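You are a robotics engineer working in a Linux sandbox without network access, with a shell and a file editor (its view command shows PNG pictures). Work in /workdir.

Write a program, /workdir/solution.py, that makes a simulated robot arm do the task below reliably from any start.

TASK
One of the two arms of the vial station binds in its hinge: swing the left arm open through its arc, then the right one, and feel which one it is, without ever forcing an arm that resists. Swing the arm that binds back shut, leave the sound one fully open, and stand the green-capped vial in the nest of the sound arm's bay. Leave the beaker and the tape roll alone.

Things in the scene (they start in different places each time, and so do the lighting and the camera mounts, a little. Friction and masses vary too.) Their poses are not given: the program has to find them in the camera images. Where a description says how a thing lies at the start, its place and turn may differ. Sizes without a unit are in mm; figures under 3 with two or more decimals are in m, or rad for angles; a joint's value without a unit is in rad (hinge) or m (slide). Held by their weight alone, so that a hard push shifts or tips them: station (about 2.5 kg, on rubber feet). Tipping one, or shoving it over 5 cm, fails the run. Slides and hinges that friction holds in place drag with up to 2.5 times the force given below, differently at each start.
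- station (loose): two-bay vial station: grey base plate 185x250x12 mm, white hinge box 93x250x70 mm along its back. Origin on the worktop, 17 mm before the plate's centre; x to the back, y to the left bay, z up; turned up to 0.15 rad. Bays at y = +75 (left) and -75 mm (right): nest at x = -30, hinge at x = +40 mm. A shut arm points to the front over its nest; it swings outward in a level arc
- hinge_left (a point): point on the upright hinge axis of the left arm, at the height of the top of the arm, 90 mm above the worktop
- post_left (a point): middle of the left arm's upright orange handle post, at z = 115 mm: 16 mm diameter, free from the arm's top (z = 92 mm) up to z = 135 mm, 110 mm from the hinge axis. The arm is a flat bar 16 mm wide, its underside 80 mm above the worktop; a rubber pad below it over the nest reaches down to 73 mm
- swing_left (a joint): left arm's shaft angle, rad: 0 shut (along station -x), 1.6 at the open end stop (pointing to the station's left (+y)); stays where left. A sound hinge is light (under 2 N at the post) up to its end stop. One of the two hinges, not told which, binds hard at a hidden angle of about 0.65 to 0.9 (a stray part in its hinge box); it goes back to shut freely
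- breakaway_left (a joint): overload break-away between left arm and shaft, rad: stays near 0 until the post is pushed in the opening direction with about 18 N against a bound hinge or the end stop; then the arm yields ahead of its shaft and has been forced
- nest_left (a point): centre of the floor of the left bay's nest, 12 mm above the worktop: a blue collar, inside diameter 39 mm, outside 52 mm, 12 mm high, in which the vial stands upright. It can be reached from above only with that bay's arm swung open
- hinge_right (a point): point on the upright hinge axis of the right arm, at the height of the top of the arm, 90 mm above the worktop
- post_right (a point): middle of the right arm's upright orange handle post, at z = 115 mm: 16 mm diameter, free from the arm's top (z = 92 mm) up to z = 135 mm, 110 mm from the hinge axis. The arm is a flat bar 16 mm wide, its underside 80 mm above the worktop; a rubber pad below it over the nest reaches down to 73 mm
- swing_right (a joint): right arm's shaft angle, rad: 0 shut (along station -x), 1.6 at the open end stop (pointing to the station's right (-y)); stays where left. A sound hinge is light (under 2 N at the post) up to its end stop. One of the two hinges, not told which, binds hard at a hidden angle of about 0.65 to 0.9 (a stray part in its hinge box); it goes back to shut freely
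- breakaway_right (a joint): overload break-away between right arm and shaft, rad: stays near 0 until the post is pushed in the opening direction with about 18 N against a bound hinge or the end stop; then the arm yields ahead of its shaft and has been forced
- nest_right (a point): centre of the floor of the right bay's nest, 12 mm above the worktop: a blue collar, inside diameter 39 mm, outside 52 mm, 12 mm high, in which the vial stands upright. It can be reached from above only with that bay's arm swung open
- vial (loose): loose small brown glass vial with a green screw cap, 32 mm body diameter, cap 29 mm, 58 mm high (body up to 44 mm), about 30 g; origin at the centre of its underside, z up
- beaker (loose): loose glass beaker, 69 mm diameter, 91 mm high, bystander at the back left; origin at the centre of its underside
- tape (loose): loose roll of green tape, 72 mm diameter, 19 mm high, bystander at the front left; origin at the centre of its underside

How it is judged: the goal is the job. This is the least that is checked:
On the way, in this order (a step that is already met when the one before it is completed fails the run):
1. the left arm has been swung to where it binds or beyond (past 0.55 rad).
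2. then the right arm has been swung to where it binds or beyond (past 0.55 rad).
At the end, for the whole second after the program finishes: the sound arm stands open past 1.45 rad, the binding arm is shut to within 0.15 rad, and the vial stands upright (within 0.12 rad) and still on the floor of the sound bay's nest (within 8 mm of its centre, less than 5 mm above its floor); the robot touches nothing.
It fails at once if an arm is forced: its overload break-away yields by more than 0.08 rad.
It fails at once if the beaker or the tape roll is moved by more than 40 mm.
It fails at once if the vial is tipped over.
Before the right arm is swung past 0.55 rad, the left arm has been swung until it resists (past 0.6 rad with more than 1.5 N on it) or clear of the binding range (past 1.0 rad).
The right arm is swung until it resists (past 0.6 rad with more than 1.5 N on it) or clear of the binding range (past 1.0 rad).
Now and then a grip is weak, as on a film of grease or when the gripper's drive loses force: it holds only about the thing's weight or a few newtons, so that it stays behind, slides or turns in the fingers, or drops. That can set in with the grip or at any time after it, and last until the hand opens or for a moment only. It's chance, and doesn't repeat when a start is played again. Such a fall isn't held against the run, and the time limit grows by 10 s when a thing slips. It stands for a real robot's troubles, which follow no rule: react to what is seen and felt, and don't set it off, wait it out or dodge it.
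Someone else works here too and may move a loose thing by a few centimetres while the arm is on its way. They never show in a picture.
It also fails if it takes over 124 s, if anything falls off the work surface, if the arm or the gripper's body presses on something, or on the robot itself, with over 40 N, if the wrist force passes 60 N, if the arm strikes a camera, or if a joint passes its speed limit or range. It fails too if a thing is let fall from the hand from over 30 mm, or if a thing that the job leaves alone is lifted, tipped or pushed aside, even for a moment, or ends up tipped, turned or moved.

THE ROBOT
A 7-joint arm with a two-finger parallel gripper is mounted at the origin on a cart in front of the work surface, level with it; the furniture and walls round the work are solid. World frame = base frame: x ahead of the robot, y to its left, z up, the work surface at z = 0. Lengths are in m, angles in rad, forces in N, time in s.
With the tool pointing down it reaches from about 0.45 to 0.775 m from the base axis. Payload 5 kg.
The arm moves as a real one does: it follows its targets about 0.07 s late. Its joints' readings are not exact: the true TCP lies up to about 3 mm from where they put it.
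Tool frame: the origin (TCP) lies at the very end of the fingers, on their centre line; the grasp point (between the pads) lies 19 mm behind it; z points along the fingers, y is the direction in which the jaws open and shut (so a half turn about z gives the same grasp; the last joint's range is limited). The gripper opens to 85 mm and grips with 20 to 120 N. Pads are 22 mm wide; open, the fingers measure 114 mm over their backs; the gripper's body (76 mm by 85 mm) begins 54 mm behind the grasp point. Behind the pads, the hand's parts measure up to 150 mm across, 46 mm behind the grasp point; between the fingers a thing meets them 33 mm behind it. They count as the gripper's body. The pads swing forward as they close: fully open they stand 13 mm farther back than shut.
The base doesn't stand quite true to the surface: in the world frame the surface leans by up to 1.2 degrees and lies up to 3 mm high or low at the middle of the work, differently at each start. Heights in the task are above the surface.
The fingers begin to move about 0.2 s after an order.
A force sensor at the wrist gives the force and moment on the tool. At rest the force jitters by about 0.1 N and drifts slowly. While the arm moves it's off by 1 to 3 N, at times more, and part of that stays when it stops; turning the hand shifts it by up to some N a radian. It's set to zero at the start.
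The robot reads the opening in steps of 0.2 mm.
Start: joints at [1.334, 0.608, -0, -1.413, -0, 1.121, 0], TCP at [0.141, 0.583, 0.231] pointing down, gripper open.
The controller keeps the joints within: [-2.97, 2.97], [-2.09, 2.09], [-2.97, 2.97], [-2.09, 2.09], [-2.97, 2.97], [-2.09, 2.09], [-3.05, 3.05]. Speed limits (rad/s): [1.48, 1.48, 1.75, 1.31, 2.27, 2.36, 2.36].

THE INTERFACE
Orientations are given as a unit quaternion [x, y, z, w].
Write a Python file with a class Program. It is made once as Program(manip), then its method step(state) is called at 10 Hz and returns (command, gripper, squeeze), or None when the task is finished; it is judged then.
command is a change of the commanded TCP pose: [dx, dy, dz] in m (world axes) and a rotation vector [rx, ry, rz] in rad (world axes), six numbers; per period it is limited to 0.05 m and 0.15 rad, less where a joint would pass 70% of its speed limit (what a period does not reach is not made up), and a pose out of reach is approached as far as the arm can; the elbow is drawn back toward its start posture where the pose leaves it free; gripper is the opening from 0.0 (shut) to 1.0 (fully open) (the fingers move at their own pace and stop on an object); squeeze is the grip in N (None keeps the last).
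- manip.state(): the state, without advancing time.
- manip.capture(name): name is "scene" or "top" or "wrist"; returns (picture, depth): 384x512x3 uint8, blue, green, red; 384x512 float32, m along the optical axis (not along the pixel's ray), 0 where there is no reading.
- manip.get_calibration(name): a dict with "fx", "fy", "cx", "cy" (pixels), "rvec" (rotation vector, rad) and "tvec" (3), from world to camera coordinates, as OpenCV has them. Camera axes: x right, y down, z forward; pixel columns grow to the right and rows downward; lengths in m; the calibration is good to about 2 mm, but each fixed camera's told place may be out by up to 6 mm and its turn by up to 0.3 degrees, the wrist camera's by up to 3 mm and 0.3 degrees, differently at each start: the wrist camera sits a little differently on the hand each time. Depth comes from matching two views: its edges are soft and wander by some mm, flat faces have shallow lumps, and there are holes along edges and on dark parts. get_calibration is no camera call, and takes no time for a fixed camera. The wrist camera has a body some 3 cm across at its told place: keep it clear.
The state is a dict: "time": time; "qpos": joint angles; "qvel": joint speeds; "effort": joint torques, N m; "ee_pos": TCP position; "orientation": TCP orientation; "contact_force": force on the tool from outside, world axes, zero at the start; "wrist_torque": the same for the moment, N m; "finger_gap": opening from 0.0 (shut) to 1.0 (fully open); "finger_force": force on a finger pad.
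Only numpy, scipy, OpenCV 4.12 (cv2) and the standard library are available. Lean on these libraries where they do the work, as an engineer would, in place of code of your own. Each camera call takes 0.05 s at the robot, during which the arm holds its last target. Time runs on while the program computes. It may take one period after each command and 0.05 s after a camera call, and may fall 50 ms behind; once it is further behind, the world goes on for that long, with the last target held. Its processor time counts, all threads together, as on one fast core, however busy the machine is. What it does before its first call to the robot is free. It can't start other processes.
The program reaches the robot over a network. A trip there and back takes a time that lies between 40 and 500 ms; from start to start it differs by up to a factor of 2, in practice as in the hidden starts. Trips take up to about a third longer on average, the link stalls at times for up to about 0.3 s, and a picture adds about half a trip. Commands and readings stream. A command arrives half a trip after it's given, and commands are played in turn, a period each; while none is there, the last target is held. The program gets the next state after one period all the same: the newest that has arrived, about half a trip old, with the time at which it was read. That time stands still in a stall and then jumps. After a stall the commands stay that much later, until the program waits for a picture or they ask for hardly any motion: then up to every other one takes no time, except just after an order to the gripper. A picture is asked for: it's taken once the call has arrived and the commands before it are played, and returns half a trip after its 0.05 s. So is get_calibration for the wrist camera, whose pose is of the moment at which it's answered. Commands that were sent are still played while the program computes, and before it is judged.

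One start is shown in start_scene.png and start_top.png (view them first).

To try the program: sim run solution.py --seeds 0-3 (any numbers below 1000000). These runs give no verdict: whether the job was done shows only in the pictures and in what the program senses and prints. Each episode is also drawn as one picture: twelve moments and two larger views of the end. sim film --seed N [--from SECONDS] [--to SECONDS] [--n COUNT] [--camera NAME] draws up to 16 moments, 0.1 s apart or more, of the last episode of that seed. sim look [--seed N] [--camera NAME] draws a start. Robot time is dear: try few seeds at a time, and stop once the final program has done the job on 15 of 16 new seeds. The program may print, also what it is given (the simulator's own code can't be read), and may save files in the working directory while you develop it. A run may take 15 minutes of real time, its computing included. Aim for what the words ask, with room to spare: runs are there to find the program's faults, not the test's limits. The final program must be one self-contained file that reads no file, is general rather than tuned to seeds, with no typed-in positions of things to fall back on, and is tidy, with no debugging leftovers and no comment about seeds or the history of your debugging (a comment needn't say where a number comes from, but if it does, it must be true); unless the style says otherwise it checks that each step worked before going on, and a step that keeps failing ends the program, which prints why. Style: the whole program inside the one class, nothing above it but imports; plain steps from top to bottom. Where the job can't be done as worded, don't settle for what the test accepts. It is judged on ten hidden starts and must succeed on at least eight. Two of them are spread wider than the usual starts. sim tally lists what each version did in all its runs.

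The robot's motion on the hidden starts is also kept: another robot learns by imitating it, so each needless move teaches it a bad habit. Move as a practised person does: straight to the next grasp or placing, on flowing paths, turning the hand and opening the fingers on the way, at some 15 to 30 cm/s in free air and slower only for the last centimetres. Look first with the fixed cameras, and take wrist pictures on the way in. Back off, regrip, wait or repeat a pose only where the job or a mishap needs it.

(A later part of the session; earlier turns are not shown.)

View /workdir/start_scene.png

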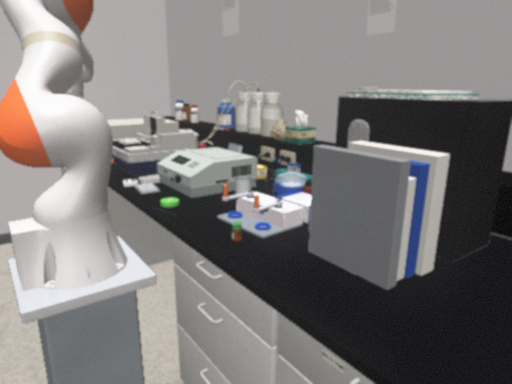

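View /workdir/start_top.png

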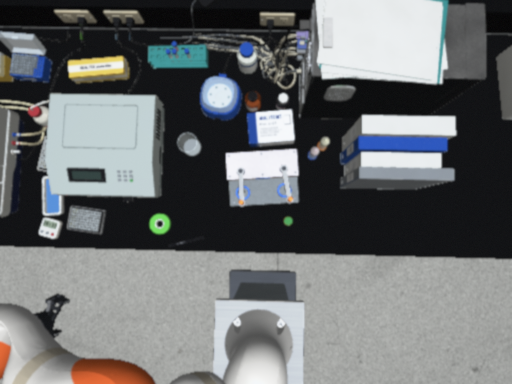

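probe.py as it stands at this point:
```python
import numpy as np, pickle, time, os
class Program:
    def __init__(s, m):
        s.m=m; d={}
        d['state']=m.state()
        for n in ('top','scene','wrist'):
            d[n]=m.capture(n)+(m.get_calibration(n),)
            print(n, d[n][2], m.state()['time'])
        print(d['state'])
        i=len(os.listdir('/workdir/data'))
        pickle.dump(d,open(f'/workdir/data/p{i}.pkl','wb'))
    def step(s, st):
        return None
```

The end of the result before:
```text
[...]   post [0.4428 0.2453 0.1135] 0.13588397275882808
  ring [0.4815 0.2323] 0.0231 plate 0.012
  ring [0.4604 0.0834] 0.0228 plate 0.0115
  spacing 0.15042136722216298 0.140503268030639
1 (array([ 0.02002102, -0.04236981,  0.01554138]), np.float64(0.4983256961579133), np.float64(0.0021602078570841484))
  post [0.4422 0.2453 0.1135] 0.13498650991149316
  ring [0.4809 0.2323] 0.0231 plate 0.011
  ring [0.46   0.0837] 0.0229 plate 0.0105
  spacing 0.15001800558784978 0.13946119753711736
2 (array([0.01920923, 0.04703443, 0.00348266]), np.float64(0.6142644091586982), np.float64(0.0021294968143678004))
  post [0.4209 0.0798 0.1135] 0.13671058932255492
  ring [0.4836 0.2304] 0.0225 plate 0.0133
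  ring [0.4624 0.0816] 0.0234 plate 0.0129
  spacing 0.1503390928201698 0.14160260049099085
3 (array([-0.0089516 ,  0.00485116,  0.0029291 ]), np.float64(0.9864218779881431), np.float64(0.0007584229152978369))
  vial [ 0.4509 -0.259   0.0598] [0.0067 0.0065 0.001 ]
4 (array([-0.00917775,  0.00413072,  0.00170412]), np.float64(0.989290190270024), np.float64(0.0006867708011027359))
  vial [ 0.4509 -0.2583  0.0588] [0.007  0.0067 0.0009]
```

```bash
cd /workdir; cat > solution.py <<'E'
import itertools

import cv2
import numpy as np
from scipy.optimize import least_squares
from scipy.spatial import cKDTree
from scipy.spatial.transform import Rotation


class Program:
    """Feels which arm of the vial station binds and stands the vial in the other bay.

    A hand pose is [x, y, z, yaw, lean]: the grasp point between the pads, the heading of the
    hand's camera side, and the hand's lean towards that side about the jaw axis.
    A bay is +1 (left) or -1 (right). Steps that move the robot are generators of commands.
    """

    LEFT, RIGHT = 1, -1
    NAME = {1: "left", -1: "right"}

    # Station and vial, m and rad.
    BAY_Y, NEST_X, HINGE_X = 0.075, -0.030, 0.040
    PLATE_TOP, COLLAR_TOP, COLLAR_RADIUS = 0.012, 0.024, 0.02275
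    ARM_LENGTH, POST_RADIUS, END_STOP = 0.110, 0.008, 1.6
    FEEL_FROM, FEEL_TO = 0.52, 1.04
    VIAL_HEIGHT, CAP_RADIUS = 0.058, 0.0145

    # Robot, m and s.
    PERIOD, STROKE, PAD_BACK = 0.1, 0.085, 0.019
    SHOULDER_HEIGHT, WRIST_BACK, FOLDED_REACH = 0.36, 0.28, 0.42
    POSE_WEIGHT = np.array([1, 1, 1, 0.2, 0.3])

    # How the job is done, m, s and N.
    SPEED, SLOW, ACCELERATION = 0.26, 0.06, 0.6
    FORK_GAP, FORK_HEIGHT = 0.030, 0.123
    VIAL_GAP, GRIP_HEIGHT, SQUEEZE = 0.062, 0.040, 30.0
    ROOM = 0.015
    RESISTANCE = 3.5

    def __init__(self, manip):
        self.manip = manip
        self.state = manip.state()
        self.pose = self.measured_pose()
        self.gap = self.STROKE
        self.steps = self.job()

    def step(self, state):
        self.state = state
        try:
            return next(self.steps, None)
        except RuntimeError as error:
            print("Stopped:", error)
            return None

    def job(self):
        self.survey()
        left_binds = yield from self.try_arm(self.LEFT)
        right_binds = yield from self.try_arm(self.RIGHT)

    # ------------------------------------------------------------------ the arms

    def try_arm(self, bay):
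        lean = self.fork_lean(bay)
        above = self.backed_off(self.fork_pose(bay, self.swing[bay], lean), 0.085)
        above[1] -= bay * 0.015
        yield from self.travel(above, self.FORK_GAP, rise=0.06 if bay == self.RIGHT else 0)
        self.find_station(self.look("wrist"), bay)
        play = (self.FORK_GAP / 2 - self.POST_RADIUS) / self.ARM_LENGTH
        fork = self.fork_pose(bay, self.swing[bay], lean)
        yield from self.follow(self.rounded([self.pose, self.backed_off(fork, 0.05), fork]), slow=0.03)
        yield from self.follow(self.arc(bay, self.swing[bay], self.FEEL_FROM + play, lean))
        angle = self.FEEL_FROM + play
        hist = []
        binds = False
        while angle < self.FEEL_TO + play:
            angle += 0.0004 / self.ARM_LENGTH
            yield self.command(self.fork_pose(bay, angle, lean))
            f = bay * self.state["contact_force"] @ Rotation.from_quat(self.state["orientation"]).as_matrix()[:, 1]
            hist.append(f)
            m = self.measured_pose()
            d = m[:2] - self.on_station(self.HINGE_X, bay * self.BAY_Y)
            th = bay * ((self.yaw - np.arctan2(-d[1], -d[0])))
            if len(hist) % 4 == 0 or f - np.median(hist) > 1:
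                print(round(self.state["time"], 2), round(angle - play, 4), round(th - play, 4), round(f, 2), round(self.state["finger_force"], 2), round(self.state["finger_gap"] * 85, 1))
            if len(hist) > 8 and f - np.median(hist) > 6:
                binds = True
                break
        if binds:
            for _ in range(8):
                yield self.command(self.pose)
                print("hold", round(self.state["time"], 2), (self.measured_pose() - self.pose).round(4), self.state["contact_force"].round(2), self.state["finger_force"], self.state["finger_gap"] * 85)
            yield from self.follow(self.arc(bay, angle, 0.03 - play, lean))
            self.swing[bay] = 0.03
        else:
            yield from self.follow(self.arc(bay, angle, 1.53 + play, lean))
            self.swing[bay] = 1.53
        return binds

    def fork_pose(self, bay, angle, lean):
        """The hand astride the place of the post of an arm swung to `angle`, jaws along the arc."""
        xy = self.on_station(*self.on_arm(bay, angle, self.ARM_LENGTH))
        return np.r_[xy, self.floor + self.FORK_HEIGHT, self.yaw - bay * angle, lean]

    def arc(self, bay, start, end, lean):
        return np.array([self.fork_pose(bay, angle, lean) for angle in np.linspace(start, end, 40)])

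    def fork_lean(self, bay):
        """The least lean towards the hinge that keeps the whole swing in reach and off the clutter."""
        def room(lean):
            return self.room(self.arc(bay, -0.1, self.END_STOP + 0.1, lean)[::3], self.FORK_GAP)
        return self.first_roomy((0, 0.08, 0.16, 0.24, 0.32), room, 0.01)[0]

    # ------------------------------------------------------------------ seeing

    def look(self, camera):
        """A picture as (HSV colours, world points, camera centre, pixel rays)."""
        picture, depth = self.manip.capture(camera)
        self.state = self.manip.state()
        lens = self.lens[camera]
        turn, centre = self.mount[camera]
        if camera == "wrist":
            hand = Rotation.from_quat(self.state["orientation"])
            turn, centre = hand * turn, self.state["ee_pos"] + hand.apply(centre)
        rays = lens @ turn.as_matrix().T.astype(np.float32)
        points = centre + rays * np.where(depth > 0, depth, np.nan)[..., None]
        return cv2.cvtColor(picture, cv2.COLOR_BGR2HSV), points, centre, rays

    def calibrate(self):
        self.lens, self.mount = {}, {}
        row, column = np.mgrid[:384, :512]
        for camera in ("top", "wrist"):
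            told = self.manip.get_calibration(camera)
            self.lens[camera] = np.dstack([(column - told["cx"]) / told["fx"], (row - told["cy"]) / told["fy"],
                                           np.ones(row.shape)]).astype(np.float32)
            turn = Rotation.from_rotvec(told["rvec"]).inv()
            centre = -turn.apply(told["tvec"])
            if camera == "wrist":
                back = Rotation.from_quat(self.state["orientation"]).inv()
                turn, centre = back * turn, back.apply(centre - self.state["ee_pos"])
            self.mount[camera] = turn, centre

    @staticmethod
    def at_height(view, mask, z):
        """Where the rays of the masked pixels meet the level z."""
        _, _, centre, rays = view
        rays = rays[mask]
        return centre[:2] + rays[:, :2] * ((z - centre[2]) / rays[:, 2:])

    @staticmethod
    def blobs(mask, least):
        count, labels, stats, _ = cv2.connectedComponentsWithStats(mask.astype(np.uint8))
        return [labels == i for i in range(1, count) if stats[i, cv2.CC_STAT_AREA] >= least]

    def survey(self):
        """Finds the station, the vial and the clutter round them with the top camera."""
        self.calibrate()
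        view = hsv, points, _, _ = self.look("top")
        x, y, z = np.moveaxis(points, 2, 0)
        bench = (x > 0.3) & (x < 0.9) & (abs(y) < 0.6) & (z > -0.04)
        level = points[bench & (z < 0.03)][::7]
        basis = np.c_[level[:, :2], np.ones(len(level))]
        slope = np.array([0, 0, np.median(level[:, 2])])
        for band in (0.015, 0.008, 0.005):
            flat = abs(basis @ slope - level[:, 2]) < band
            slope = np.linalg.lstsq(basis[flat], level[flat, 2], rcond=None)[0]
        height = z - (slope[0] * x + slope[1] * y + slope[2])

        self.floor, self.swing = 0.0, {self.LEFT: 0.0, self.RIGHT: 0.0}
        blue = cv2.inRange(hsv, (98, 70, 70), (122, 255, 255)) > 0
        self.fit_collars(self.at_height(view, blue & bench & (height < 0.05), 0.02))

        green = cv2.inRange(hsv, (45, 70, 70), (80, 255, 255)) > 0
        caps = []
        for blob in self.blobs(green & ~(height < -0.05), 20):
            spots = self.at_height(view, blob, self.VIAL_HEIGHT)
            radius = np.sqrt(2 * spots.var(0).sum())
            if 0.3 < np.linalg.norm(spots.mean(0)) < 0.85 and radius < 0.024:
                caps.append((abs(radius - self.CAP_RADIUS), *spots.mean(0)))
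        if not caps:
            raise RuntimeError("the top camera doesn't show the vial")
        self.vial = np.r_[min(caps)[1:], 0.0]

        tops = points[bench & (height > 0.015)]
        local = self.in_station(tops[:, :2])
        own = (abs(local[:, 0] - 0.01) < 0.115) & (abs(local[:, 1]) < 0.14)
        own |= np.linalg.norm(tops[:, :2] - self.vial[:2], axis=1) < 0.035
        self.clutter = cKDTree(self.columns(tops[~own], 0.01), balanced_tree=False)

    def fit_collars(self, spots):
        """Sets the station's place and turn from blue spots, most of which lie on its two collars."""
        if len(spots) < 30:
            raise RuntimeError("the nests of the station can't be seen")
        cell, pad = 0.003, 0.2
        corner = spots.min(0) - pad
        index = np.round((spots - corner) / cell).astype(int)
        seen = np.zeros(index.max(0) + int(pad / cell), np.float32)
        seen[tuple(index.T)] = 1
        radius = np.hypot(*np.mgrid[-12:13, -12:13]) * cell
        ring = np.where(abs(radius - self.COLLAR_RADIUS) < 0.005, 1.0, -0.5).astype(np.float32)
        votes = np.sqrt(np.maximum(cv2.filter2D(seen, -1, ring), 0))
        guesses = []
        for yaw in np.arange(-0.4, 0.41, 0.02):
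            half = np.round(self.BAY_Y / cell * np.array([-np.sin(yaw), np.cos(yaw)])).astype(int)
            pair = np.roll(votes, half, (0, 1)) * np.roll(votes, -half, (0, 1))
            guesses.append((pair.max(), *(corner + cell * np.array(np.unravel_index(pair.argmax(), pair.shape))), yaw))
        score, *guess = max(guesses)

        def off_collar(fit, spots):
            half = self.BAY_Y * np.array([-np.sin(fit[2]), np.cos(fit[2])])
            return np.minimum(*(np.linalg.norm(spots - fit[:2] - bay * half, axis=1)
                                for bay in self.NAME)) - self.COLLAR_RADIUS

        if score < 8:
            raise RuntimeError("the nests of the station can't be made out")
        near = spots[abs(off_collar(np.array(guess), spots)) < 0.012]
        fit = least_squares(off_collar, guess, args=(near,), loss="soft_l1", f_scale=0.004).x
        self.yaw = fit[2]
        self.origin = fit[:2] - self.NEST_X * np.array([np.cos(self.yaw), np.sin(self.yaw)])

    def collar_spots(self, view, bay):
        """Takes the surface's height at a nest from the plate round it, and returns the blue spots."""
        hsv, points, _, _ = view
        some = points[::3, ::3].reshape(-1, 3)
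        local = self.in_station(some[:, :2])
        plate = some[(abs(local[:, 0] - self.NEST_X) < 0.035) & (abs(local[:, 1] - bay * 0.05) < 0.05)
                     & (some[:, 2] < 0.04), 2]
        if len(plate) < 50:
            raise RuntimeError("the wrist camera doesn't show the station's plate")
        self.floor = np.median(plate) - self.PLATE_TOP
        blue = cv2.inRange(hsv, (96, 110, 30), (120, 255, 255)) > 0
        return self.at_height(view, blue & ~(points[..., 2] > self.floor + 0.036),
                              self.floor + (self.PLATE_TOP + self.COLLAR_TOP) / 2)

    def find_station(self, view, bay):
        """Renews the station's pose and the angle of a bay's arm from a wrist picture."""
        self.fit_collars(self.collar_spots(view, bay))
        orange = cv2.inRange(view[0], (0, 130, 40), (28, 255, 255)) > 0
        for blob in self.blobs(orange, 150):
            post = self.in_station(self.at_height(view, blob, self.floor + 0.114).mean(0))
            reach = post - (self.HINGE_X, bay * self.BAY_Y)
            if abs(np.linalg.norm(reach) - self.ARM_LENGTH) < 0.01 and bay * reach[1] > -0.02:
                self.swing[bay] = np.arctan2(bay * reach[1], -reach[0])
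                return
        raise RuntimeError(f"the post of the {self.NAME[bay]} arm can't be seen")

    # ------------------------------------------------------------------ geometry and room

    def on_station(self, x, y):
        cos, sin = np.cos(self.yaw), np.sin(self.yaw)
        return self.origin + np.stack([cos * x - sin * y, sin * x + cos * y], axis=-1)

    def in_station(self, xy):
        cos, sin = np.cos(self.yaw), np.sin(self.yaw)
        return (xy - self.origin) @ np.array([[cos, -sin], [sin, cos]])

    def on_arm(self, bay, angle, radius):
        return self.HINGE_X - radius * np.cos(angle), bay * (self.BAY_Y + radius * np.sin(angle))

    @staticmethod
    def columns(tops, cell):
        """Points that fill the space below the given top points."""
        _, first = np.unique(np.round(tops / cell).astype(int) @ (1, 1 << 10, 1 << 20), return_index=True)
        tops = tops[first]
        layers = [tops[tops[:, 2] > drop] - (0, 0, drop) for drop in np.arange(0, tops[:, 2].max(), 2 * cell)]
        return np.vstack(layers)

    @staticmethod
    def hand_turn(pose):
        pose = np.asarray(pose)
        return Rotation.from_euler("ZY", pose[..., 3:]) * Rotation.from_rotvec([np.pi, 0, 0])

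    def backed_off(self, pose, distance):
        return pose - np.r_[self.hand_turn(pose).apply([0, 0, distance]), 0, 0]

    def measured_pose(self):
        axes = Rotation.from_quat(self.state["orientation"]).as_matrix()
        return np.r_[self.state["ee_pos"] - self.PAD_BACK * axes[:, 2],
                     np.arctan2(axes[0, 1], -axes[1, 1]), np.arcsin(-axes[2, 0])]

    def hand_balls(self, gap):
        """Balls (x, y, z from the grasp point, radius) that cover the hand, its camera and the wrist."""
        balls = [(0, 0, -0.095, 0.043), (0, 0, -0.125, 0.043), (0, 0, -0.175, 0.054), (0, 0, -0.24, 0.07),
                 (0, 0, -self.WRIST_BACK, 0.085), (*self.mount["wrist"][1] + (0, 0, self.PAD_BACK), 0.024)]
        for side in (1, -1):
            balls += [(0, side * (gap / 2 + 0.006), z, 0.012) for z in (0.009, -0.005, -0.02)]
            balls += [(0, side * (gap / 2 + 0.014), z, 0.021) for z in (-0.04, -0.06)]
            balls += [(x, side * 0.02, -0.072, 0.02) for x in (-0.018, 0.018)]
        return np.array(balls)

    def room(self, poses, gap, swing=None, load=False):
        """The least clearance from the clutter, the inner end of the reach and, given `swing`, the station."""
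        poses = np.atleast_2d(poses)
        turns = self.hand_turn(poses).as_matrix()
        balls = self.hand_balls(gap)
        centres = poses[:, None, :3] + np.einsum("pij,bj->pbi", turns, balls[:, :3])
        radii = balls[:, 3]
        if load:
            centres = np.hstack([centres, poses[:, None, :3] - (0, 0, self.GRIP_HEIGHT - 0.012)])
            radii = np.r_[radii, 0.02]
        room = (self.clutter.query(centres, distance_upper_bound=0.13)[0] - radii).min()
        wrists = poses[:, :3] - self.WRIST_BACK * turns[:, :, 2] - (0, 0, self.SHOULDER_HEIGHT)
        spare = np.linalg.norm(wrists, axis=1).min() - self.FOLDED_REACH
        if spare < 0:
            room = min(room, 5 * spare)
        if swing is not None:
            room = min(room, (self.station_distance(centres, swing) - radii).min())
        return room

    def station_distance(self, points, swing):
        """Distance to the plate, the hinge box, and the arms at the given angles with their posts."""
        def box(local, low, high):
            beyond = np.maximum(np.subtract(low, local), local - high)
            return np.linalg.norm(np.maximum(beyond, 0), axis=-1) + np.minimum(beyond.max(-1), 0)

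        local = np.dstack([self.in_station(points[..., :2]), points[..., 2] - self.floor])
        parts = [box(local, (-0.076, -0.125, 0), (0.11, 0.125, self.PLATE_TOP)),
                 box(local, (0.016, -0.125, 0), (0.11, 0.125, 0.07))]
        for bay, angle in swing.items():
            turn = Rotation.from_rotvec([0, 0, np.pi - bay * angle]).as_matrix()
            along = (local - (self.HINGE_X, bay * self.BAY_Y, 0)) @ turn
            parts += [box(along, (-0.014, -0.012, 0.073), (0.121, 0.012, 0.094)),
                      box(along, (0.102, -0.008, 0.09), (0.118, 0.008, 0.135))]
        return np.min(parts, axis=0)

    @staticmethod
    def first_roomy(choices, room, wanted):
        """The first choice with the wanted room, or else the roomiest, and its room."""
        best = None, -np.inf
        for choice in choices:
            found = room(choice)
            if found >= wanted:
                return choice, found
            if found > best[1] + 0.001:
                best = choice, found
        return best

    # ------------------------------------------------------------------ moving

    def command(self, pose):
        before, after = self.hand_turn(self.pose), self.hand_turn(pose)
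        tip = [0, 0, self.PAD_BACK]
        shift = pose[:3] + after.apply(tip) - self.pose[:3] - before.apply(tip)
        self.pose = np.array(pose)
        return np.r_[shift, (after * before.inv()).as_rotvec()], self.gap / self.STROKE, self.SQUEEZE

    def distances(self, path):
        return np.r_[0, np.cumsum(np.linalg.norm(np.diff(path, axis=0) * self.POSE_WEIGHT, axis=1))]

    def sampled(self, path, spacing):
        along = self.distances(path)
        wanted = np.linspace(0, along[-1], int(along[-1] / spacing) + 3)
        return np.column_stack([np.interp(wanted, along, values) for values in np.transpose(path)])

    def rounded(self, corners, cut=0.06):
        """A path through the first and last pose that rounds the corners between them."""
        corners = np.array(corners)
        lengths = np.diff(self.distances(corners))
        corners, lengths = corners[np.r_[True, lengths > 1e-6]], lengths[lengths > 1e-6]
        path, t = [corners[:1]], np.linspace(0, 1, 20)[:, None]
        for i in range(1, len(corners) - 1):
            enter, leave = (corners[i] + (corners[i + way] - corners[i]) * min(0.5, cut / length)
                            for way, length in ((-1, lengths[i - 1]), (1, lengths[i])))
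            path.append((1 - t) ** 2 * enter + 2 * t * (1 - t) * corners[i] + t ** 2 * leave)
        return np.vstack(path + [corners[-1:]])

    def follow(self, path, slow=0.0):
        """Moves along a path from rest to rest, easing off in bends and for the last `slow` metres."""
        path = self.sampled(path, 0.002)
        along = self.distances(path)
        if along[-1] < 1e-4:
            return
        bend = np.linalg.norm(np.diff(path[:, :3], 2, axis=0), axis=1) / (along[-1] / (len(path) - 1)) ** 2
        limit = np.minimum(self.SPEED, np.sqrt(1.5 * self.ACCELERATION / np.maximum(bend, 1e-6)))
        limit = np.r_[0, np.where(along[-1] - along[1:-1] < slow, np.minimum(limit, self.SLOW), limit), 0]
        speed = np.sqrt((limit ** 2 + 2 * self.ACCELERATION * abs(along - along[:, None])).min(1))
        times = np.r_[0, np.cumsum(2 * np.diff(along) / (speed[1:] + speed[:-1]))]
        for time in np.linspace(0, times[-1], int(np.ceil(times[-1] / self.PERIOD)) + 1)[1:]:
            yield self.command(np.array([np.interp(time, times, values) for values in path.T]))

    def route(self, goal, gap, rise, load=False):
        """The shortest roomy path to the goal that first backs out along the fingers by `rise`."""
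        out = self.backed_off(self.pose, rise)
        across = np.r_[goal[1] - out[1], out[0] - goal[0]]
        across /= max(np.linalg.norm(across), 1e-6)
        options = []
        for share, height, bow in itertools.product((0.25, 0.0), (0, 0.12, 0.16, 0.21, 0.24),
                                                    (0, 0.03, -0.03, 0.07, -0.07)):
            vias = np.array([out + part * (goal - out) for part in (share, 0.5, 1 - share)])
            vias[:, 2] = np.maximum(vias[:, 2], height)
            vias[:, :2] += np.outer([3 * share, 1, 3 * share], bow * across)
            options.append(np.vstack([self.pose, out, vias, goal]))
        options.sort(key=lambda corners: self.distances(corners)[-1])

        def room(corners):
            path = self.sampled(self.rounded(corners), 0.015)
            return self.room(path[self.distances(path) >= rise], gap, self.swing, load)

        wanted = min(self.ROOM, self.room([out, goal], gap, self.swing, load) - 0.002)
        return self.rounded(self.first_roomy(options, room, wanted)[0])

    def travel(self, goal, gap, rise=0.0):
        path = self.route(goal, max(gap, self.gap), rise)
        start = self.pose
        for command in self.follow(path):
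            yield command
            if self.pose[2] - start[2] > rise / 2 or not rise:
                self.gap = gap
E
cat > dbg.txt <<'E'


import pickle as _pk, time as _tm, os as _os
_Base = Program
class Program(_Base):
    def __init__(s, m):
        s._log=[]; s._pics=[]; s._slow=0
        super().__init__(m)
    def look(s, cam):
        v=super().look(cam)
        s._pics.append(dict(cam=cam,hsv=v[0],P=v[1].astype('f4'),c=v[2],rays=v[3].astype('f4'),st=s.state,pose=s.pose.copy()))
        return v
    def step(s, st):
        t=_tm.process_time()
        c=super().step(st)
        t=_tm.process_time()-t
        if t>.15: print('slow step',round(t,2),'at',round(st['time'],1))
        g=s.steps;names=[]
        while g is not None and getattr(g,'gi_frame',None) is not None:
            names.append(g.gi_code.co_name);g=g.gi_yieldfrom
        s._log.append((st,s.pose.copy(),s.gap,'/'.join(names[1:])))
        if c is None:
            name='/workdir/data/r%d.pkl'%(int(_tm.time()*1000)%10**8)
            print('end',round(st['time'],1),name,'station',s.origin.round(3),round(s.yaw,3),s.swing,'vial',s.vial.round(3))
            _pk.dump(dict(log=s._log,pics=s._pics),open(name,'wb'))
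        return c
E
cat > off.py <<'E'
import pickle,numpy as np,time,glob
from solution import Program
class M:
    def __init__(s,d): s.d=d
    def state(s): return s.d['state']
    def capture(s,n): return s.d[n][:2]
    def get_calibration(s,n): return s.d[n][2]
if __name__=='__main__':
  for i in range(6):
    d=pickle.load(open(f'data/p{i}.pkl','rb'));p=Program(M(d));t=time.time();p.survey();t1=time.time()
    l=[p.fork_lean(b) for b in (1,-1)];t2=time.time()
    r=p.route(p.backed_off(p.fork_pose(1,0,l[0]),.085),.085,0)
    print(p.pose.round(3),p.origin.round(3),round(p.yaw,3),p.vial.round(3),p.clutter.n,l,[round(p.room(p.arc(b,-.1,1.7,0),.03),3) for b in (1,-1)],round(t1-t,3),round(t2-t1,3),round(time.time()-t2,3))
E
python3 off.py
```

```text
[0.141 0.583 0.25  1.334 0.   ] [0.552 0.009] -0.124 [ 0.383 -0.335  0.   ] 85980 [0, 0] [np.float64(0.095), np.float64(0.055)] 0.344 0.005 0.015
[0.141 0.583 0.25  1.334 0.   ] [0.539 0.122] 0.026 [ 0.517 -0.249  0.   ] 89000 [0, 0] [np.float64(0.032), np.float64(0.1)] 0.191 0.006 0.019
[ 0.141  0.583  0.25   1.334 -0.   ] [0.515 0.122] -0.147 [ 0.462 -0.17   0.   ] 85248 [0, 0] [np.float64(0.05), np.float64(inf)] 0.191 0.005 0.013
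[0.141 0.583 0.25  1.334 0.   ] [0.532 0.093] 0.135 [ 0.398 -0.132  0.   ] 75347 [0, 0] [np.float64(0.076), np.float64(0.09)] 0.194 0.005 0.016
[ 0.141  0.583  0.25   1.334 -0.   ] [0.498 0.159] -0.131 [ 0.443 -0.253  0.   ] 86252 [0, 0] [np.float64(0.021), np.float64(inf)] 0.209 0.004 0.011
[ 0.141  0.583  0.25   1.334 -0.   ] [ 0.503 -0.003] -0.072 [ 0.377 -0.197  0.   ] 83992 [0, 0] [np.float64(0.098), np.float64(0.043)] 0.147 0.005 0.014
```

```bash
cd /workdir; cat solution.py dbg.txt > t.py; sim run t.py --seeds 3-4
```

```text
seed 3: ran (35.18 s, 0.23 s of it while the program computed)
  peaks (forces smoothed over 0.04 s; joint_speed as a share of its limit): {'wrist_N': 12.56, 'joint_speed': 0.47}; upsets: ['vial was moved 25 mm at 18.0 s']
  printed:
    slow step 0.96 at 0.0
    slow step 0.16 at 3.4
    6.33 0.5345 0.5214 1.85 0.59 30.0
    6.72 0.5491 0.5357 1.81 0.59 30.0
    7.12 0.5636 0.5502 2.0 0.61 30.0
    7.53 0.5782 0.5654 1.94 0.61 30.0
    7.88 0.5927 0.5776 2.06 0.61 30.0
    8.31 0.6073 0.5933 2.11 0.61 30.0
    8.74 0.6218 0.6091 1.77 0.61 30.0
    9.13 0.6364 0.6232 1.89 0.6 30.0
    9.54 0.6509 0.6382 2.01 0.6 30.0
    9.93 0.6655 0.652 2.0 0.63 30.0
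    10.34 0.68 0.6672 2.3 0.64 30.0
    10.68 0.6945 0.6794 2.27 0.7 30.0
    11.08 0.7091 0.6941 1.92 0.68 30.0
    11.53 0.7236 0.7102 2.41 0.81 30.0
    11.72 0.7309 0.7165 3.36 1.3 30.0
    11.81 0.7345 0.7194 4.08 1.58 30.0
    11.91 0.7382 0.7226 4.47 1.91 30.0
    12.01 0.7418 0.7257 5.19 2.26 30.0
    12.14 0.7455 0.73 6.13 2.75 30.0
    12.21 0.7491 0.7321 6.76 3.01 30.0
    12.3 0.7527 0.7349 7.55 3.38 30.0
    12.4 0.7564 0.738 8.34 3.79 30.0
    hold 12.53 [-0.001  -0.0012 -0.0001  0.0086  0.0001] [-5.08 -8.38  4.8 ] 4.3535104393959045 30.03466042154567
    hold 12.62 [-0.0008 -0.001  -0.0001  0.0053  0.0001] [-5.45 -9.23  5.04] 4.753570854663849 30.03466042154567
    hold 12.72 [-0.0005 -0.0008 -0.0001  0.0016  0.0001] [-5.98 -9.73  5.6 ] 5.1988206803798676 30.03466042154567
    hold 12.82 [-0.0004 -0.0007 -0.0001 -0.0001  0.0001] [ -6.29 -10.04   5.93] 5.352383852005005 30.03466042154567
    hold 12.91 [-0.0004 -0.0007 -0.0001 -0.0003  0.0001] [-6.32 -9.92  5.93] 5.3477901220321655 30.03466042154567
    hold 13.02 [-0.0004 -0.0007 -0.0001 -0.0003  0.0001] [-6.32 -9.93  5.99] 5.32725065946579 30.03466042154567
    hold 13.12 [-0.0004 -0.0007 -0.0001 -0.0003  0.0001] [ -6.39 -10.02   5.91] 5.3069669008255005 30.03466042154567
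    hold 13.23 [-0.0004 -0.0007 -0.0001 -0.0003  0.0001] [-6.25 -9.97  5.8 ] 5.288681387901306 30.03466042154567
    18.81 0.5345 0.5226 0.72 0.44 30.0
    19.19 0.5491 0.5366 0.66 0.45 30.0
    19.61 0.5636 0.5516 0.67 0.45 30.0
    20.01 0.5782 0.5662 0.93 0.44 30.0
    20.4 0.5927 0.5803 0.92 0.44 30.0
    20.81 0.6073 0.5954 0.66 0.45 30.0
    21.18 0.6218 0.6087 0.6 0.44 30.0
    21.59 0.6364 0.6237 0.74 0.45 30.0
    21.99 0.6509 0.6384 0.78 0.44 30.0
    22.34 0.6655 0.6508 1.11 0.45 30.0
    22.77 0.68 0.6662 0.68 0.45 30.0
    23.21 0.6945 0.6824 0.67 0.45 30.0
    23.61 0.7091 0.6968 0.57 0.45 30.0
    23.95 0.7236 0.7093 1.0 0.45 30.0
    24.39 0.7382 0.7253 0.93 0.45 30.0
    24.78 0.7527 0.7396 0.81 0.45 30.0
    25.16 0.7673 0.753 0.95 0.45 30.0
    25.6 0.7818 0.7691 0.81 0.46 30.0
    25.99 0.7964 0.7833 0.86 0.45 30.0
    26.38 0.8109 0.7976 0.61 0.45 30.0
    26.77 0.8255 0.8117 0.69 0.45 30.0
    27.19 0.84 0.8272 0.73 0.45 30.0
    27.6 0.8545 0.8421 0.66 0.45 30.0
    28.0 0.8691 0.8566 0.56 0.45 30.0
    28.38 0.8836 0.8697 0.69 0.45 30.0
    28.81 0.8982 0.8856 0.9 0.45 30.0
    29.16 0.9127 0.8982 0.92 0.45 30.0
    29.61 0.9273 0.9147 0.83 0.46 30.0
    29.98 0.9418 0.9283 0.77 0.45 30.0
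    30.38 0.9564 0.9427 0.6 0.46 30.0
    30.75 0.9709 0.9563 0.79 0.46 30.0
    31.21 0.9855 0.9728 0.87 0.46 30.0
    31.6 1.0 0.9871 0.9 0.46 30.0
    31.98 1.0145 1.0007 0.76 0.46 30.0
    32.39 1.0291 1.016 1.05 0.46 30.0
    end 33.6 /workdir/data/r16289865.pkl station [0.541 0.125] 0.006 {1: 0.03, -1: 1.53} vial [ 0.517 -0.249  0.   ]
seed 4: ran (38.48 s, 0.29 s of it while the program computed)
  peaks (forces smoothed over 0.04 s; joint_speed as a share of its limit): {'wrist_N': 8.75, 'joint_speed': 0.5}
  printed:
    slow step 0.72 at 0.0
    6.57 0.5345 0.5069 -1.68 0.42 30.0
    6.98 0.5491 0.5313 -1.03 0.41 30.0
    7.38 0.5636 0.5453 -0.97 0.42 30.0
    7.77 0.5782 0.5594 -0.93 0.42 30.0
    8.15 0.5927 0.5735 -0.88 0.42 30.0
    8.57 0.6073 0.5886 -0.86 0.42 30.0
    8.97 0.6218 0.6034 -0.82 0.42 30.0
    9.35 0.6364 0.617 -0.69 0.42 30.0
    9.75 0.6509 0.6316 -0.9 0.42 30.0
    10.18 0.6655 0.6474 -0.89 0.42 30.0
    10.56 0.68 0.6611 -0.87 0.42 30.0
    10.98 0.6945 0.6764 -1.14 0.42 30.0
    11.35 0.7091 0.6898 -0.68 0.42 30.0
    11.77 0.7236 0.705 -1.03 0.42 30.0
    12.18 0.7382 0.7202 -1.13 0.41 30.0
    12.48 0.7527 0.731 -0.98 0.41 30.0
    12.94 0.7673 0.7478 -0.6 0.41 30.0
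    13.37 0.7818 0.7632 -1.02 0.41 30.0
    13.78 0.7964 0.7785 -0.87 0.41 30.0
    14.16 0.8109 0.7921 -1.12 0.41 30.0
    14.52 0.8255 0.805 -0.93 0.41 30.0
    14.99 0.84 0.8222 -0.81 0.41 30.0
    15.38 0.8545 0.8361 -0.84 0.4 30.0
    15.79 0.8691 0.8513 -0.73 0.38 30.0
    16.17 0.8836 0.8649 -0.63 0.38 30.0
    16.5 0.8982 0.877 -0.91 0.39 30.0
    16.98 0.9127 0.8943 -0.68 0.39 30.0
    17.34 0.9273 0.9076 -0.93 0.39 30.0
    17.76 0.9418 0.9228 -1.3 0.39 30.0
    18.18 0.9564 0.9381 -0.95 0.39 30.0
    18.57 0.9709 0.9524 -0.59 0.39 30.0
    18.98 0.9855 0.9673 -0.82 0.39 30.0
    19.38 1.0 0.9819 -0.8 0.39 30.0
    19.76 1.0145 0.9955 -0.84 0.39 30.0
    20.18 1.0291 1.0109 -0.94 0.38 30.0
    26.87 0.5345 0.5167 1.98 0.6 30.0
    27.27 0.5491 0.5334 2.16 0.59 30.0
    27.67 0.5636 0.5476 2.17 0.61 30.0
    28.07 0.5782 0.5627 2.12 0.59 30.0
    28.47 0.5927 0.5769 1.96 0.59 30.0
    28.88 0.6073 0.5905 1.98 0.59 30.0
    29.27 0.6218 0.6045 2.02 0.61 30.0
    29.67 0.6364 0.6193 1.86 0.61 30.0
    30.03 0.6509 0.632 1.84 0.6 30.0
    30.48 0.6655 0.648 2.1 0.59 30.0
    30.84 0.68 0.6614 2.23 0.59 30.0
    31.18 0.6945 0.6737 1.79 0.59 30.0
    31.59 0.7091 0.6885 1.72 0.6 30.0
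    32.07 0.7236 0.7058 1.89 0.61 30.0
    32.48 0.7382 0.7205 2.21 0.64 30.0
    32.78 0.7527 0.7317 2.01 0.63 30.0
    33.2 0.7673 0.7469 1.98 0.66 30.0
    33.62 0.7818 0.7625 2.04 0.69 30.0
    34.05 0.7964 0.7767 4.29 1.83 30.0
    34.14 0.8 0.7796 4.76 2.14 30.0
    34.23 0.8036 0.7824 5.45 2.47 30.0
    34.29 0.8073 0.7833 5.99 2.58 30.0
    34.39 0.8109 0.7863 6.58 2.95 30.0
    34.53 0.8145 0.7908 7.77 3.55 30.0
    34.67 0.8182 0.795 8.47 3.87 30.0
    hold 34.77 [-0.0013  0.0016 -0.     -0.0146  0.0001] [-2.25  8.55 -0.57] 3.5567454993724823 30.03466042154567
    hold 34.84 [-0.0011  0.0014 -0.0001 -0.012   0.0001] [-2.39  8.59 -0.59] 3.5642167925834656 30.03466042154567
    hold 34.94 [-0.0008  0.0011 -0.0001 -0.0085  0.0001] [-2.09  8.5  -0.39] 3.5325083881616592 30.03466042154567
    hold 35.04 [-0.0006  0.0009 -0.0001 -0.0048  0.    ] [-1.84  8.72 -0.39] 3.530086576938629 30.03466042154567
    hold 35.15 [-0.0003  0.0005 -0.0001 -0.0008  0.    ] [-2.02  8.55 -0.44] 3.4821604192256927 30.03466042154567
    hold 35.22 [-0.0002  0.0004 -0.0001  0.0002  0.0001] [-1.85  8.59 -0.54] 3.471131846308708 30.03466042154567
    hold 35.31 [-0.0002  0.0004 -0.0001  0.0004  0.    ] [-1.77  8.5  -0.55] 3.4489432722330093 30.03466042154567
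    hold 35.47 [-0.0001  0.0004 -0.0001  0.0004 -0.    ] [-1.72  8.45 -0.69] 3.3988653123378754 30.03466042154567
    end 36.7 /workdir/data/r16294947.pkl station [0.502 0.153] -0.134 {1: 1.53, -1: 0.03} vial [ 0.443 -0.253  0.   ]
seed 3 drawn, picture: /workdir/pics/film_10_3.png
seed 4 drawn, picture: /workdir/pics/film_10_4.png
2 run
```

```bash
cd /workdir; cat > ed.py <<'E'
s=open('solution.py').read()
a=s.index('    def job(self):');b=s.index('    def fork_pose')
s=s[:a]+'''    def job(self):
        self.survey()

        left_binds = yield from self.try_arm(self.LEFT)
        if left_binds:
            yield from self.clear_right_arc()
        right_binds = yield from self.try_arm(self.RIGHT)
        if left_binds == right_binds:
            raise RuntimeError("both arms bind" if left_binds else "neither arm binds")

        sound = self.RIGHT if left_binds else self.LEFT
        yield from self.move_vial(sound)
        print(f"Done: the {self.NAME[-sound]} arm binds and is shut, the vial is in the {self.NAME[sound]} nest.")

    # ------------------------------------------------------------------ the arms

    def try_arm(self, bay):
        """Swings an arm open if it is sound, and back shut if it binds. Returns whether it binds.

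        The post is pushed from between parted fingers, not gripped, so that the pad feels only
        the hinge's resistance and a small error in the arc strains nothing.
        """
        lean = self.fork_lean(bay)
        for _ in range(self.TRIES):
            above = self.backed_off(self.fork_pose(bay, self.swing[bay], lean), 0.085)
            above[1] -= bay * 0.015
            yield from self.travel([above], self.FORK_GAP)
            self.find_station(self.look("wrist"), bay)
            fork = self.fork_pose(bay, self.swing[bay], lean)
            if not (yield from self.reach_in(fork, self.FORK_GAP, 0.055)):
                continue

            binds = yield from self.push_arm(bay, lean, self.FEEL_FROM, self.FEEL_TO)
            if binds:
                print(f"The {self.NAME[bay]} arm binds at {self.swing[bay]:.2f} rad.")
            stop, way = (0.0, -1) if binds else (self.END_STOP, 1)
            stopped = yield from self.push_arm(bay, lean, stop - way * 0.06, stop + way * 0.1)
            print("stop", stopped, self.swing[bay])
            free = self.fork_pose(bay, self.swing[bay], lean)
            self.way_out = [free, self.backed_off(free, 0.055)]
            if stopped and abs(self.swing[bay] - stop) < 0.1:
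                return binds
            print(f"The stop of the {self.NAME[bay]} arm wasn't felt.")
            self.swing[bay] = 0.4
        raise RuntimeError(f"the {self.NAME[bay]} arm couldn't be swung to a stop")

    def push_arm(self, bay, lean, feel_from, feel_to):
        """Swings the arm briskly to one angle, then feels on to the other. Returns whether it resisted.

        The readings come late, so the hand is never sent further past its last known place than
        would raise the load by MOST_PUSH against a dead stop.
        """
        way = np.sign(feel_to - feel_from)
        angle = self.hand_angle(bay, self.pose)
        pads, wrists = [], []
        brisk_to = feel_from + way * self.play(self.FORK_GAP)
        if way * (brisk_to - angle) > 0:
            for command in self.follow(self.arc(bay, angle, brisk_to, lean)):
                yield command
                if self.state["finger_force"] > 0.05:
                    pads.append(2 * self.state["finger_force"])
            angle = brisk_to

        pace = min(0.012, self.MOST_PUSH / self.STIFFNESS / np.median(self.delays))
        deadline = self.state["time"] + 25
        while self.state["time"] < deadline:
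            hand = self.hand_angle(bay, self.measured_pose())
            self.swing[bay] = hand - way * self.play(self.state["finger_gap"] * self.STROKE)
            rise = 0.0
            if way * (self.swing[bay] - feel_from) > -0.04:
                # The finger force is the mean of the two pads, of which one is loaded.
                pads.append(2 * self.state["finger_force"])
                wrists.append(way * bay * self.hand_turn(self.pose).apply([0, 1, 0]) @ self.state["contact_force"])
                rise = max(0.0, pads[-1] - np.median(pads), wrists[-1] - np.median(wrists) - self.WRIST_ERROR)
            if rise > self.RESISTANCE:
                return True
            if way * (self.swing[bay] - feel_to) > 0:
                return False
            allowed = way * (hand - angle) + (self.MOST_PUSH - rise) / self.STIFFNESS / self.ARM_LENGTH
            angle += way * np.clip(allowed, 0, pace * self.PERIOD / self.ARM_LENGTH)
            yield self.command(self.fork_pose(bay, angle, lean))
        raise RuntimeError(f"the hand doesn't get along the arc of the {self.NAME[bay]} arm")

    def play(self, gap):
        """The angle by which the post trails the middle of the fingers."""
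        return (gap / 2 - self.POST_RADIUS) / self.ARM_LENGTH

    def hand_angle(self, bay, pose):
        x, y = self.in_station(pose[:2]) - (self.HINGE_X, bay * self.BAY_Y)
        return np.arctan2(bay * y, -x)

'''+s[b:]
s=s.replace('''    # ------------------------------------------------------------------ seeing
''','''    # ------------------------------------------------------------------ the vial

    def clear_right_arc(self):
        """Moves the vial if it stands where the open right arm would bar the hand from it."""
        later = {**self.swing, self.RIGHT: self.END_STOP}
        if self.plan_grasp(self.vial, self.nest(self.RIGHT), later)[1] >= 0.008:
            return
        print("The vial stands under the right arm's arc and is moved first.")
        spots = [self.vial + (far * np.cos(way), far * np.sin(way), 0)
                 for far in (0.05, 0.08, 0.11, 0.14) for way in np.radians([-150, 180, -120, -90])]
        spot, room = self.first_roomy(
            spots, lambda spot: self.room(np.r_[spot[:2], self.GRIP_HEIGHT, 0.8, 0], self.VIAL_GAP, later), 0.018)
        if room < 0.01:
            raise RuntimeError("there is no free place for the vial beside the right arm's arc")
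        yield from self.move_vial(None, spot)

    def move_vial(self, bay, spot=None):
        """Stands the vial in a bay's nest or, with no bay, on a spot of the worktop."""
        for _ in range(self.TRIES + 1):
            target = self.nest(bay) if bay else spot
            if (yield from self.pick_vial(target)) and (yield from self.place_vial(bay, target)):
                return
        raise RuntimeError("the vial couldn't be brought to its place")

    def nest(self, bay):
        return np.r_[self.on_station(self.NEST_X, bay * self.BAY_Y), self.floor + self.PLATE_TOP]

    def plan_hold(self, foot, lean, near_yaw, swing):
        """The roomy hand pose of a given lean, nearest to a yaw, on a vial that stands at `foot`, and its room."""
        yaws = near_yaw + 0.2 * np.array(sorted(range(-16, 17), key=abs))
        poses = [np.r_[foot + (0, 0, self.GRIP_HEIGHT), yaw, lean]
                 for yaw in yaws if abs(yaw - np.arctan2(foot[1], foot[0])) < 2.5]
        return self.first_roomy(
            poses, lambda pose: self.room([pose, self.backed_off(pose, 0.085)], self.VIAL_GAP, swing), self.ROOM)

    def plan_grasp(self, foot, target, swing):
        """The most upright grasp that has room both at the vial and at its target, and that room."""
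        grasps = {}

        def room(lean):
            grasps[lean], here = self.plan_hold(foot, lean, self.grasp_yaw, swing)
            return min(here, self.plan_hold(target, lean, grasps[lean][3], swing)[1])

        lean, found = self.first_roomy((0, 0.15, -0.15, 0.3, -0.3), room, self.ROOM)
        return grasps[lean], found

    def pick_vial(self, target):
        """Looks at the vial from just above it and grips it. Returns whether it is held."""
        grasp, _ = self.plan_grasp(self.vial, target, self.swing)
        yield from self.travel([self.backed_off(grasp, 0.085)], self.VIAL_GAP)
        self.grasp_yaw = grasp[3]
        if not self.find_vial(self.look("wrist"), 0.12):
            raise RuntimeError("the vial can't be seen standing")
        grasp, room = self.plan_grasp(self.vial, target, self.swing)
        print("grasp", grasp.round(3), room)
        if room < 0.002:
            raise RuntimeError("there is no room for the hand at the vial")
        if not (yield from self.reach_in(grasp, self.VIAL_GAP, 0.055)):
            return False
        self.way_out = [self.backed_off(grasp, 0.03)]
        self.gap = 0.0
        yield from self.wait(lambda: self.state["finger_force"] > 5 or self.state["finger_gap"] < 0.3, 2.0)
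        if self.holding():
            return True
        print("The grip on the vial failed.")
        yield from self.let_go(self.VIAL_GAP)
        return False

    def holding(self):
        return 0.025 < self.state["finger_gap"] * self.STROKE < 0.038

    def place_vial(self, bay, target):
        """Carries the vial to the target, stands it there and checks it. Returns whether it is there."""
        hold, _ = self.plan_hold(target, self.pose[4], self.pose[3], self.swing)
        for command in self.follow(self.route([self.backed_off(hold, 0.07)], 0.032, load=True)):
            yield command
        view = self.look("wrist")
        if bay:
            target = self.find_nest(view, bay)
        hold[:3] = target + (0, 0, self.GRIP_HEIGHT)
        print("hold", hold.round(4))
        yield from self.follow(self.rounded([self.pose, hold + (0, 0, 0.035, 0, 0), hold + (0, 0, 0.016, 0, 0)]))
        yield from self.follow(np.array([self.pose, hold]), slow=0.02)
        yield from self.let_go(0.05)
        yield from self.follow(np.array([self.pose, self.backed_off(self.pose, 0.08)]))
        self.vial = target
        seen = self.find_vial(self.look("wrist"), 0.03)
        print("placed", seen, (self.vial - target).round(4))
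        return True

    def let_go(self, gap):
        self.gap = gap
        yield from self.wait(lambda: self.state["finger_gap"] * self.STROKE > 0.038, 2.0)

    # ------------------------------------------------------------------ seeing
''')
s=s.replace('''        picture, depth = self.manip.capture(camera)
        self.state = self.manip.state()
''','''        asked = self.state["time"]
        picture, depth = self.manip.capture(camera)
        self.state = self.manip.state()
        self.delays.append(max(self.state["time"] - asked, self.PERIOD))
''')
s=s.replace('''    # ------------------------------------------------------------------ geometry and room
''','''    def find_nest(self, view, bay):
        """The middle of a nest's floor, from a wrist picture."""
        spots = self.collar_spots(view, bay)
        nest = self.nest(bay)
        spots = spots[np.linalg.norm(spots - nest[:2], axis=1) < 0.04]
        fit = least_squares(lambda centre: np.linalg.norm(spots - centre, axis=1) - self.COLLAR_RADIUS,
                            nest[:2], loss="soft_l1", f_scale=0.004)
        print("nest", len(spots), (fit.x - nest[:2]).round(4), np.median(abs(fit.fun)))
        return np.r_[fit.x, nest[2]]

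    def find_vial(self, view, within):
        """Renews the standing vial's place from its cap in a wrist picture's depth. Returns whether it did."""
        hsv, points, _, _ = view
        near = np.linalg.norm(points[..., :2] - self.vial[:2], axis=2) < within + self.CAP_RADIUS
        near &= abs(points[..., 2] - self.vial[2] - self.VIAL_HEIGHT) < 0.013
        caps = []
        for blob in self.blobs(near, 300):
            top = np.percentile(points[blob, 2], 70)
            blob &= points[..., 2] > top - 0.004
            spots = self.at_height(view, blob, top)
            radii = 2 * np.sqrt(np.linalg.eigvalsh(np.cov(spots.T)))
            caps.append((abs(radii - self.CAP_RADIUS).max(), *spots.mean(0), top - self.VIAL_HEIGHT))
        if not caps or min(caps)[0] > 0.004:
            return False
        self.vial = np.array(min(caps)[1:])
        return True

    # ------------------------------------------------------------------ geometry and room
''')
a=s.index('    def route(')
s=s[:a]+'''    def route(self, way_in, gap, load=False):
        """The shortest roomy path that leaves by the way out of the last step and ends by `way_in`."""
        way_out, self.way_out = [self.pose] + self.way_out, []
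        out, goal = way_out[-1], way_in[0]
        across = np.r_[goal[1] - out[1], out[0] - goal[0]]
        across /= max(np.linalg.norm(across), 1e-6)
        options = []
        for share, height, bow in itertools.product((0.25, 0.0), (0, 0.12, 0.16, 0.21, 0.24),
                                                    (0, 0.03, -0.03, 0.07, -0.07)):
            vias = np.array([out + part * (goal - out) for part in (share, 0.5, 1 - share)])
            vias[:, 2] = np.maximum(vias[:, 2], height)
            vias[:, :2] += np.outer([3 * share, 1, 3 * share], bow * across)
            options.append(np.vstack([way_out, vias, way_in]))
        options.sort(key=lambda corners: self.distances(corners)[-1])
        first, last = self.distances(way_out)[-1], self.distances(way_in)[-1]

        def room(corners):
            path = self.sampled(self.rounded(corners), 0.015)
            along = self.distances(path)
            return self.room([out, *path[(along > first) & (along < along[-1] - last)]], gap, self.swing, load)

        wanted = min(self.ROOM, self.room([out, goal], gap, self.swing, load) - 0.002)
        return self.rounded(self.first_roomy(options, room, wanted)[0])

    def travel(self, way_in, gap):
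        """Goes along a route with the hand empty, and sets the fingers once they are clear."""
        clear = self.way_out[-1][2] - 0.015 if self.way_out else 0
        for command in self.follow(self.route(way_in, gap)):
            yield command
            if self.pose[2] > clear:
                self.gap = gap

    def reach_in(self, pose, gap, depth):
        """Lines up and goes in along the fingers. Returns False, to be backed out, if they meet something."""
        outside = self.backed_off(pose, depth)
        rest = self.state["contact_force"]
        for command in self.follow(self.route([outside, pose], gap), slow=0.02):
            yield command
            if np.linalg.norm(self.state["contact_force"] - rest) > self.BUMP:
                print("The hand met something on its way in.")
                self.way_out = [outside]
                return False
        return True

    def wait(self, done, patience):
        deadline = self.state["time"] + patience
        while not done() and self.state["time"] < deadline:
            yield self.command(self.pose)
'''
s=s.replace("    RESISTANCE = 3.5\n","    RESISTANCE, MOST_PUSH, WRIST_ERROR, BUMP = 2.0, 7.0, 2.5, 9.0\n    STIFFNESS = 2000.0\n    TRIES = 3\n")
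s=s.replace("0.52, 1.04","0.55, 1.0").replace("0.040, 30.0","0.040, 25.0")
s=s.replace("        self.steps = self.job()","        self.way_out = []\n        self.delays = []\n        self.grasp_yaw = 0.0\n        self.steps = self.job()")
open('solution.py','w').write(s)
E
python3 ed.py; cat solution.py dbg.txt > t.py; sim run t.py --seeds 3-4
```

```text
seed 3: ran (37.78 s, 0.34 s of it while the program computed)
  peaks (forces smoothed over 0.04 s; joint_speed as a share of its limit): {'wrist_N': 8.78, 'joint_speed': 0.48}; upsets: ['vial was moved 25 mm at 15.7 s']
  printed:
    slow step 0.32 at 0.0
    The left arm binds at 0.72 rad.
    stop True -0.010057854310320774
    stop True 1.5975357094152358
    grasp [ 0.504 -0.222  0.035  1.6    0.15 ] 0.017370571862898882
    nest 2478 [0.0018 0.0024] 0.001965525059265316
    hold [0.5134 0.0508 0.0503 0.2    0.15  ]
    placed True [ 0.001  -0.0007  0.0008]
    Done: the left arm binds and is shut, the vial is in the right nest.
    end 35.8 /workdir/data/r16499589.pkl station [0.541 0.124] 0.013 {1: np.float64(-0.010057854310320774), -1: np.float64(1.5975357094152358)} vial [0.514 0.05  0.011]
seed 4: ran (46.4 s, 0.2 s of it while the program computed)
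  peaks (forces smoothed over 0.04 s; joint_speed as a share of its limit): {'wrist_N': 10.64, 'joint_speed': 0.52}
  printed:
    slow step 0.33 at 0.0
    stop True 1.5789860776836098
    The right arm binds at 0.78 rad.
    stop True -0.0123043474700925
    grasp [ 0.451 -0.26   0.042  0.     0.   ] 0.018999999999999996
    nest 2364 [0.0003 0.0034] 0.0017950155192283795
    hold [0.4834 0.2353 0.0523 0.     0.    ]
    placed True [-0.0006 -0.0005  0.0021]
    Done: the right arm binds and is shut, the vial is in the left nest.
    end 44.3 /workdir/data/r16513184.pkl station [0.502 0.153] -0.14 {1: np.float64(1.5789860776836098), -1: np.float64(-0.0123043474700925)} vial [0.483 0.235 0.014]
seed 3 drawn, picture: /workdir/pics/film_12_3.png
seed 4 drawn, picture: /workdir/pics/film_12_4.png
2 run
```

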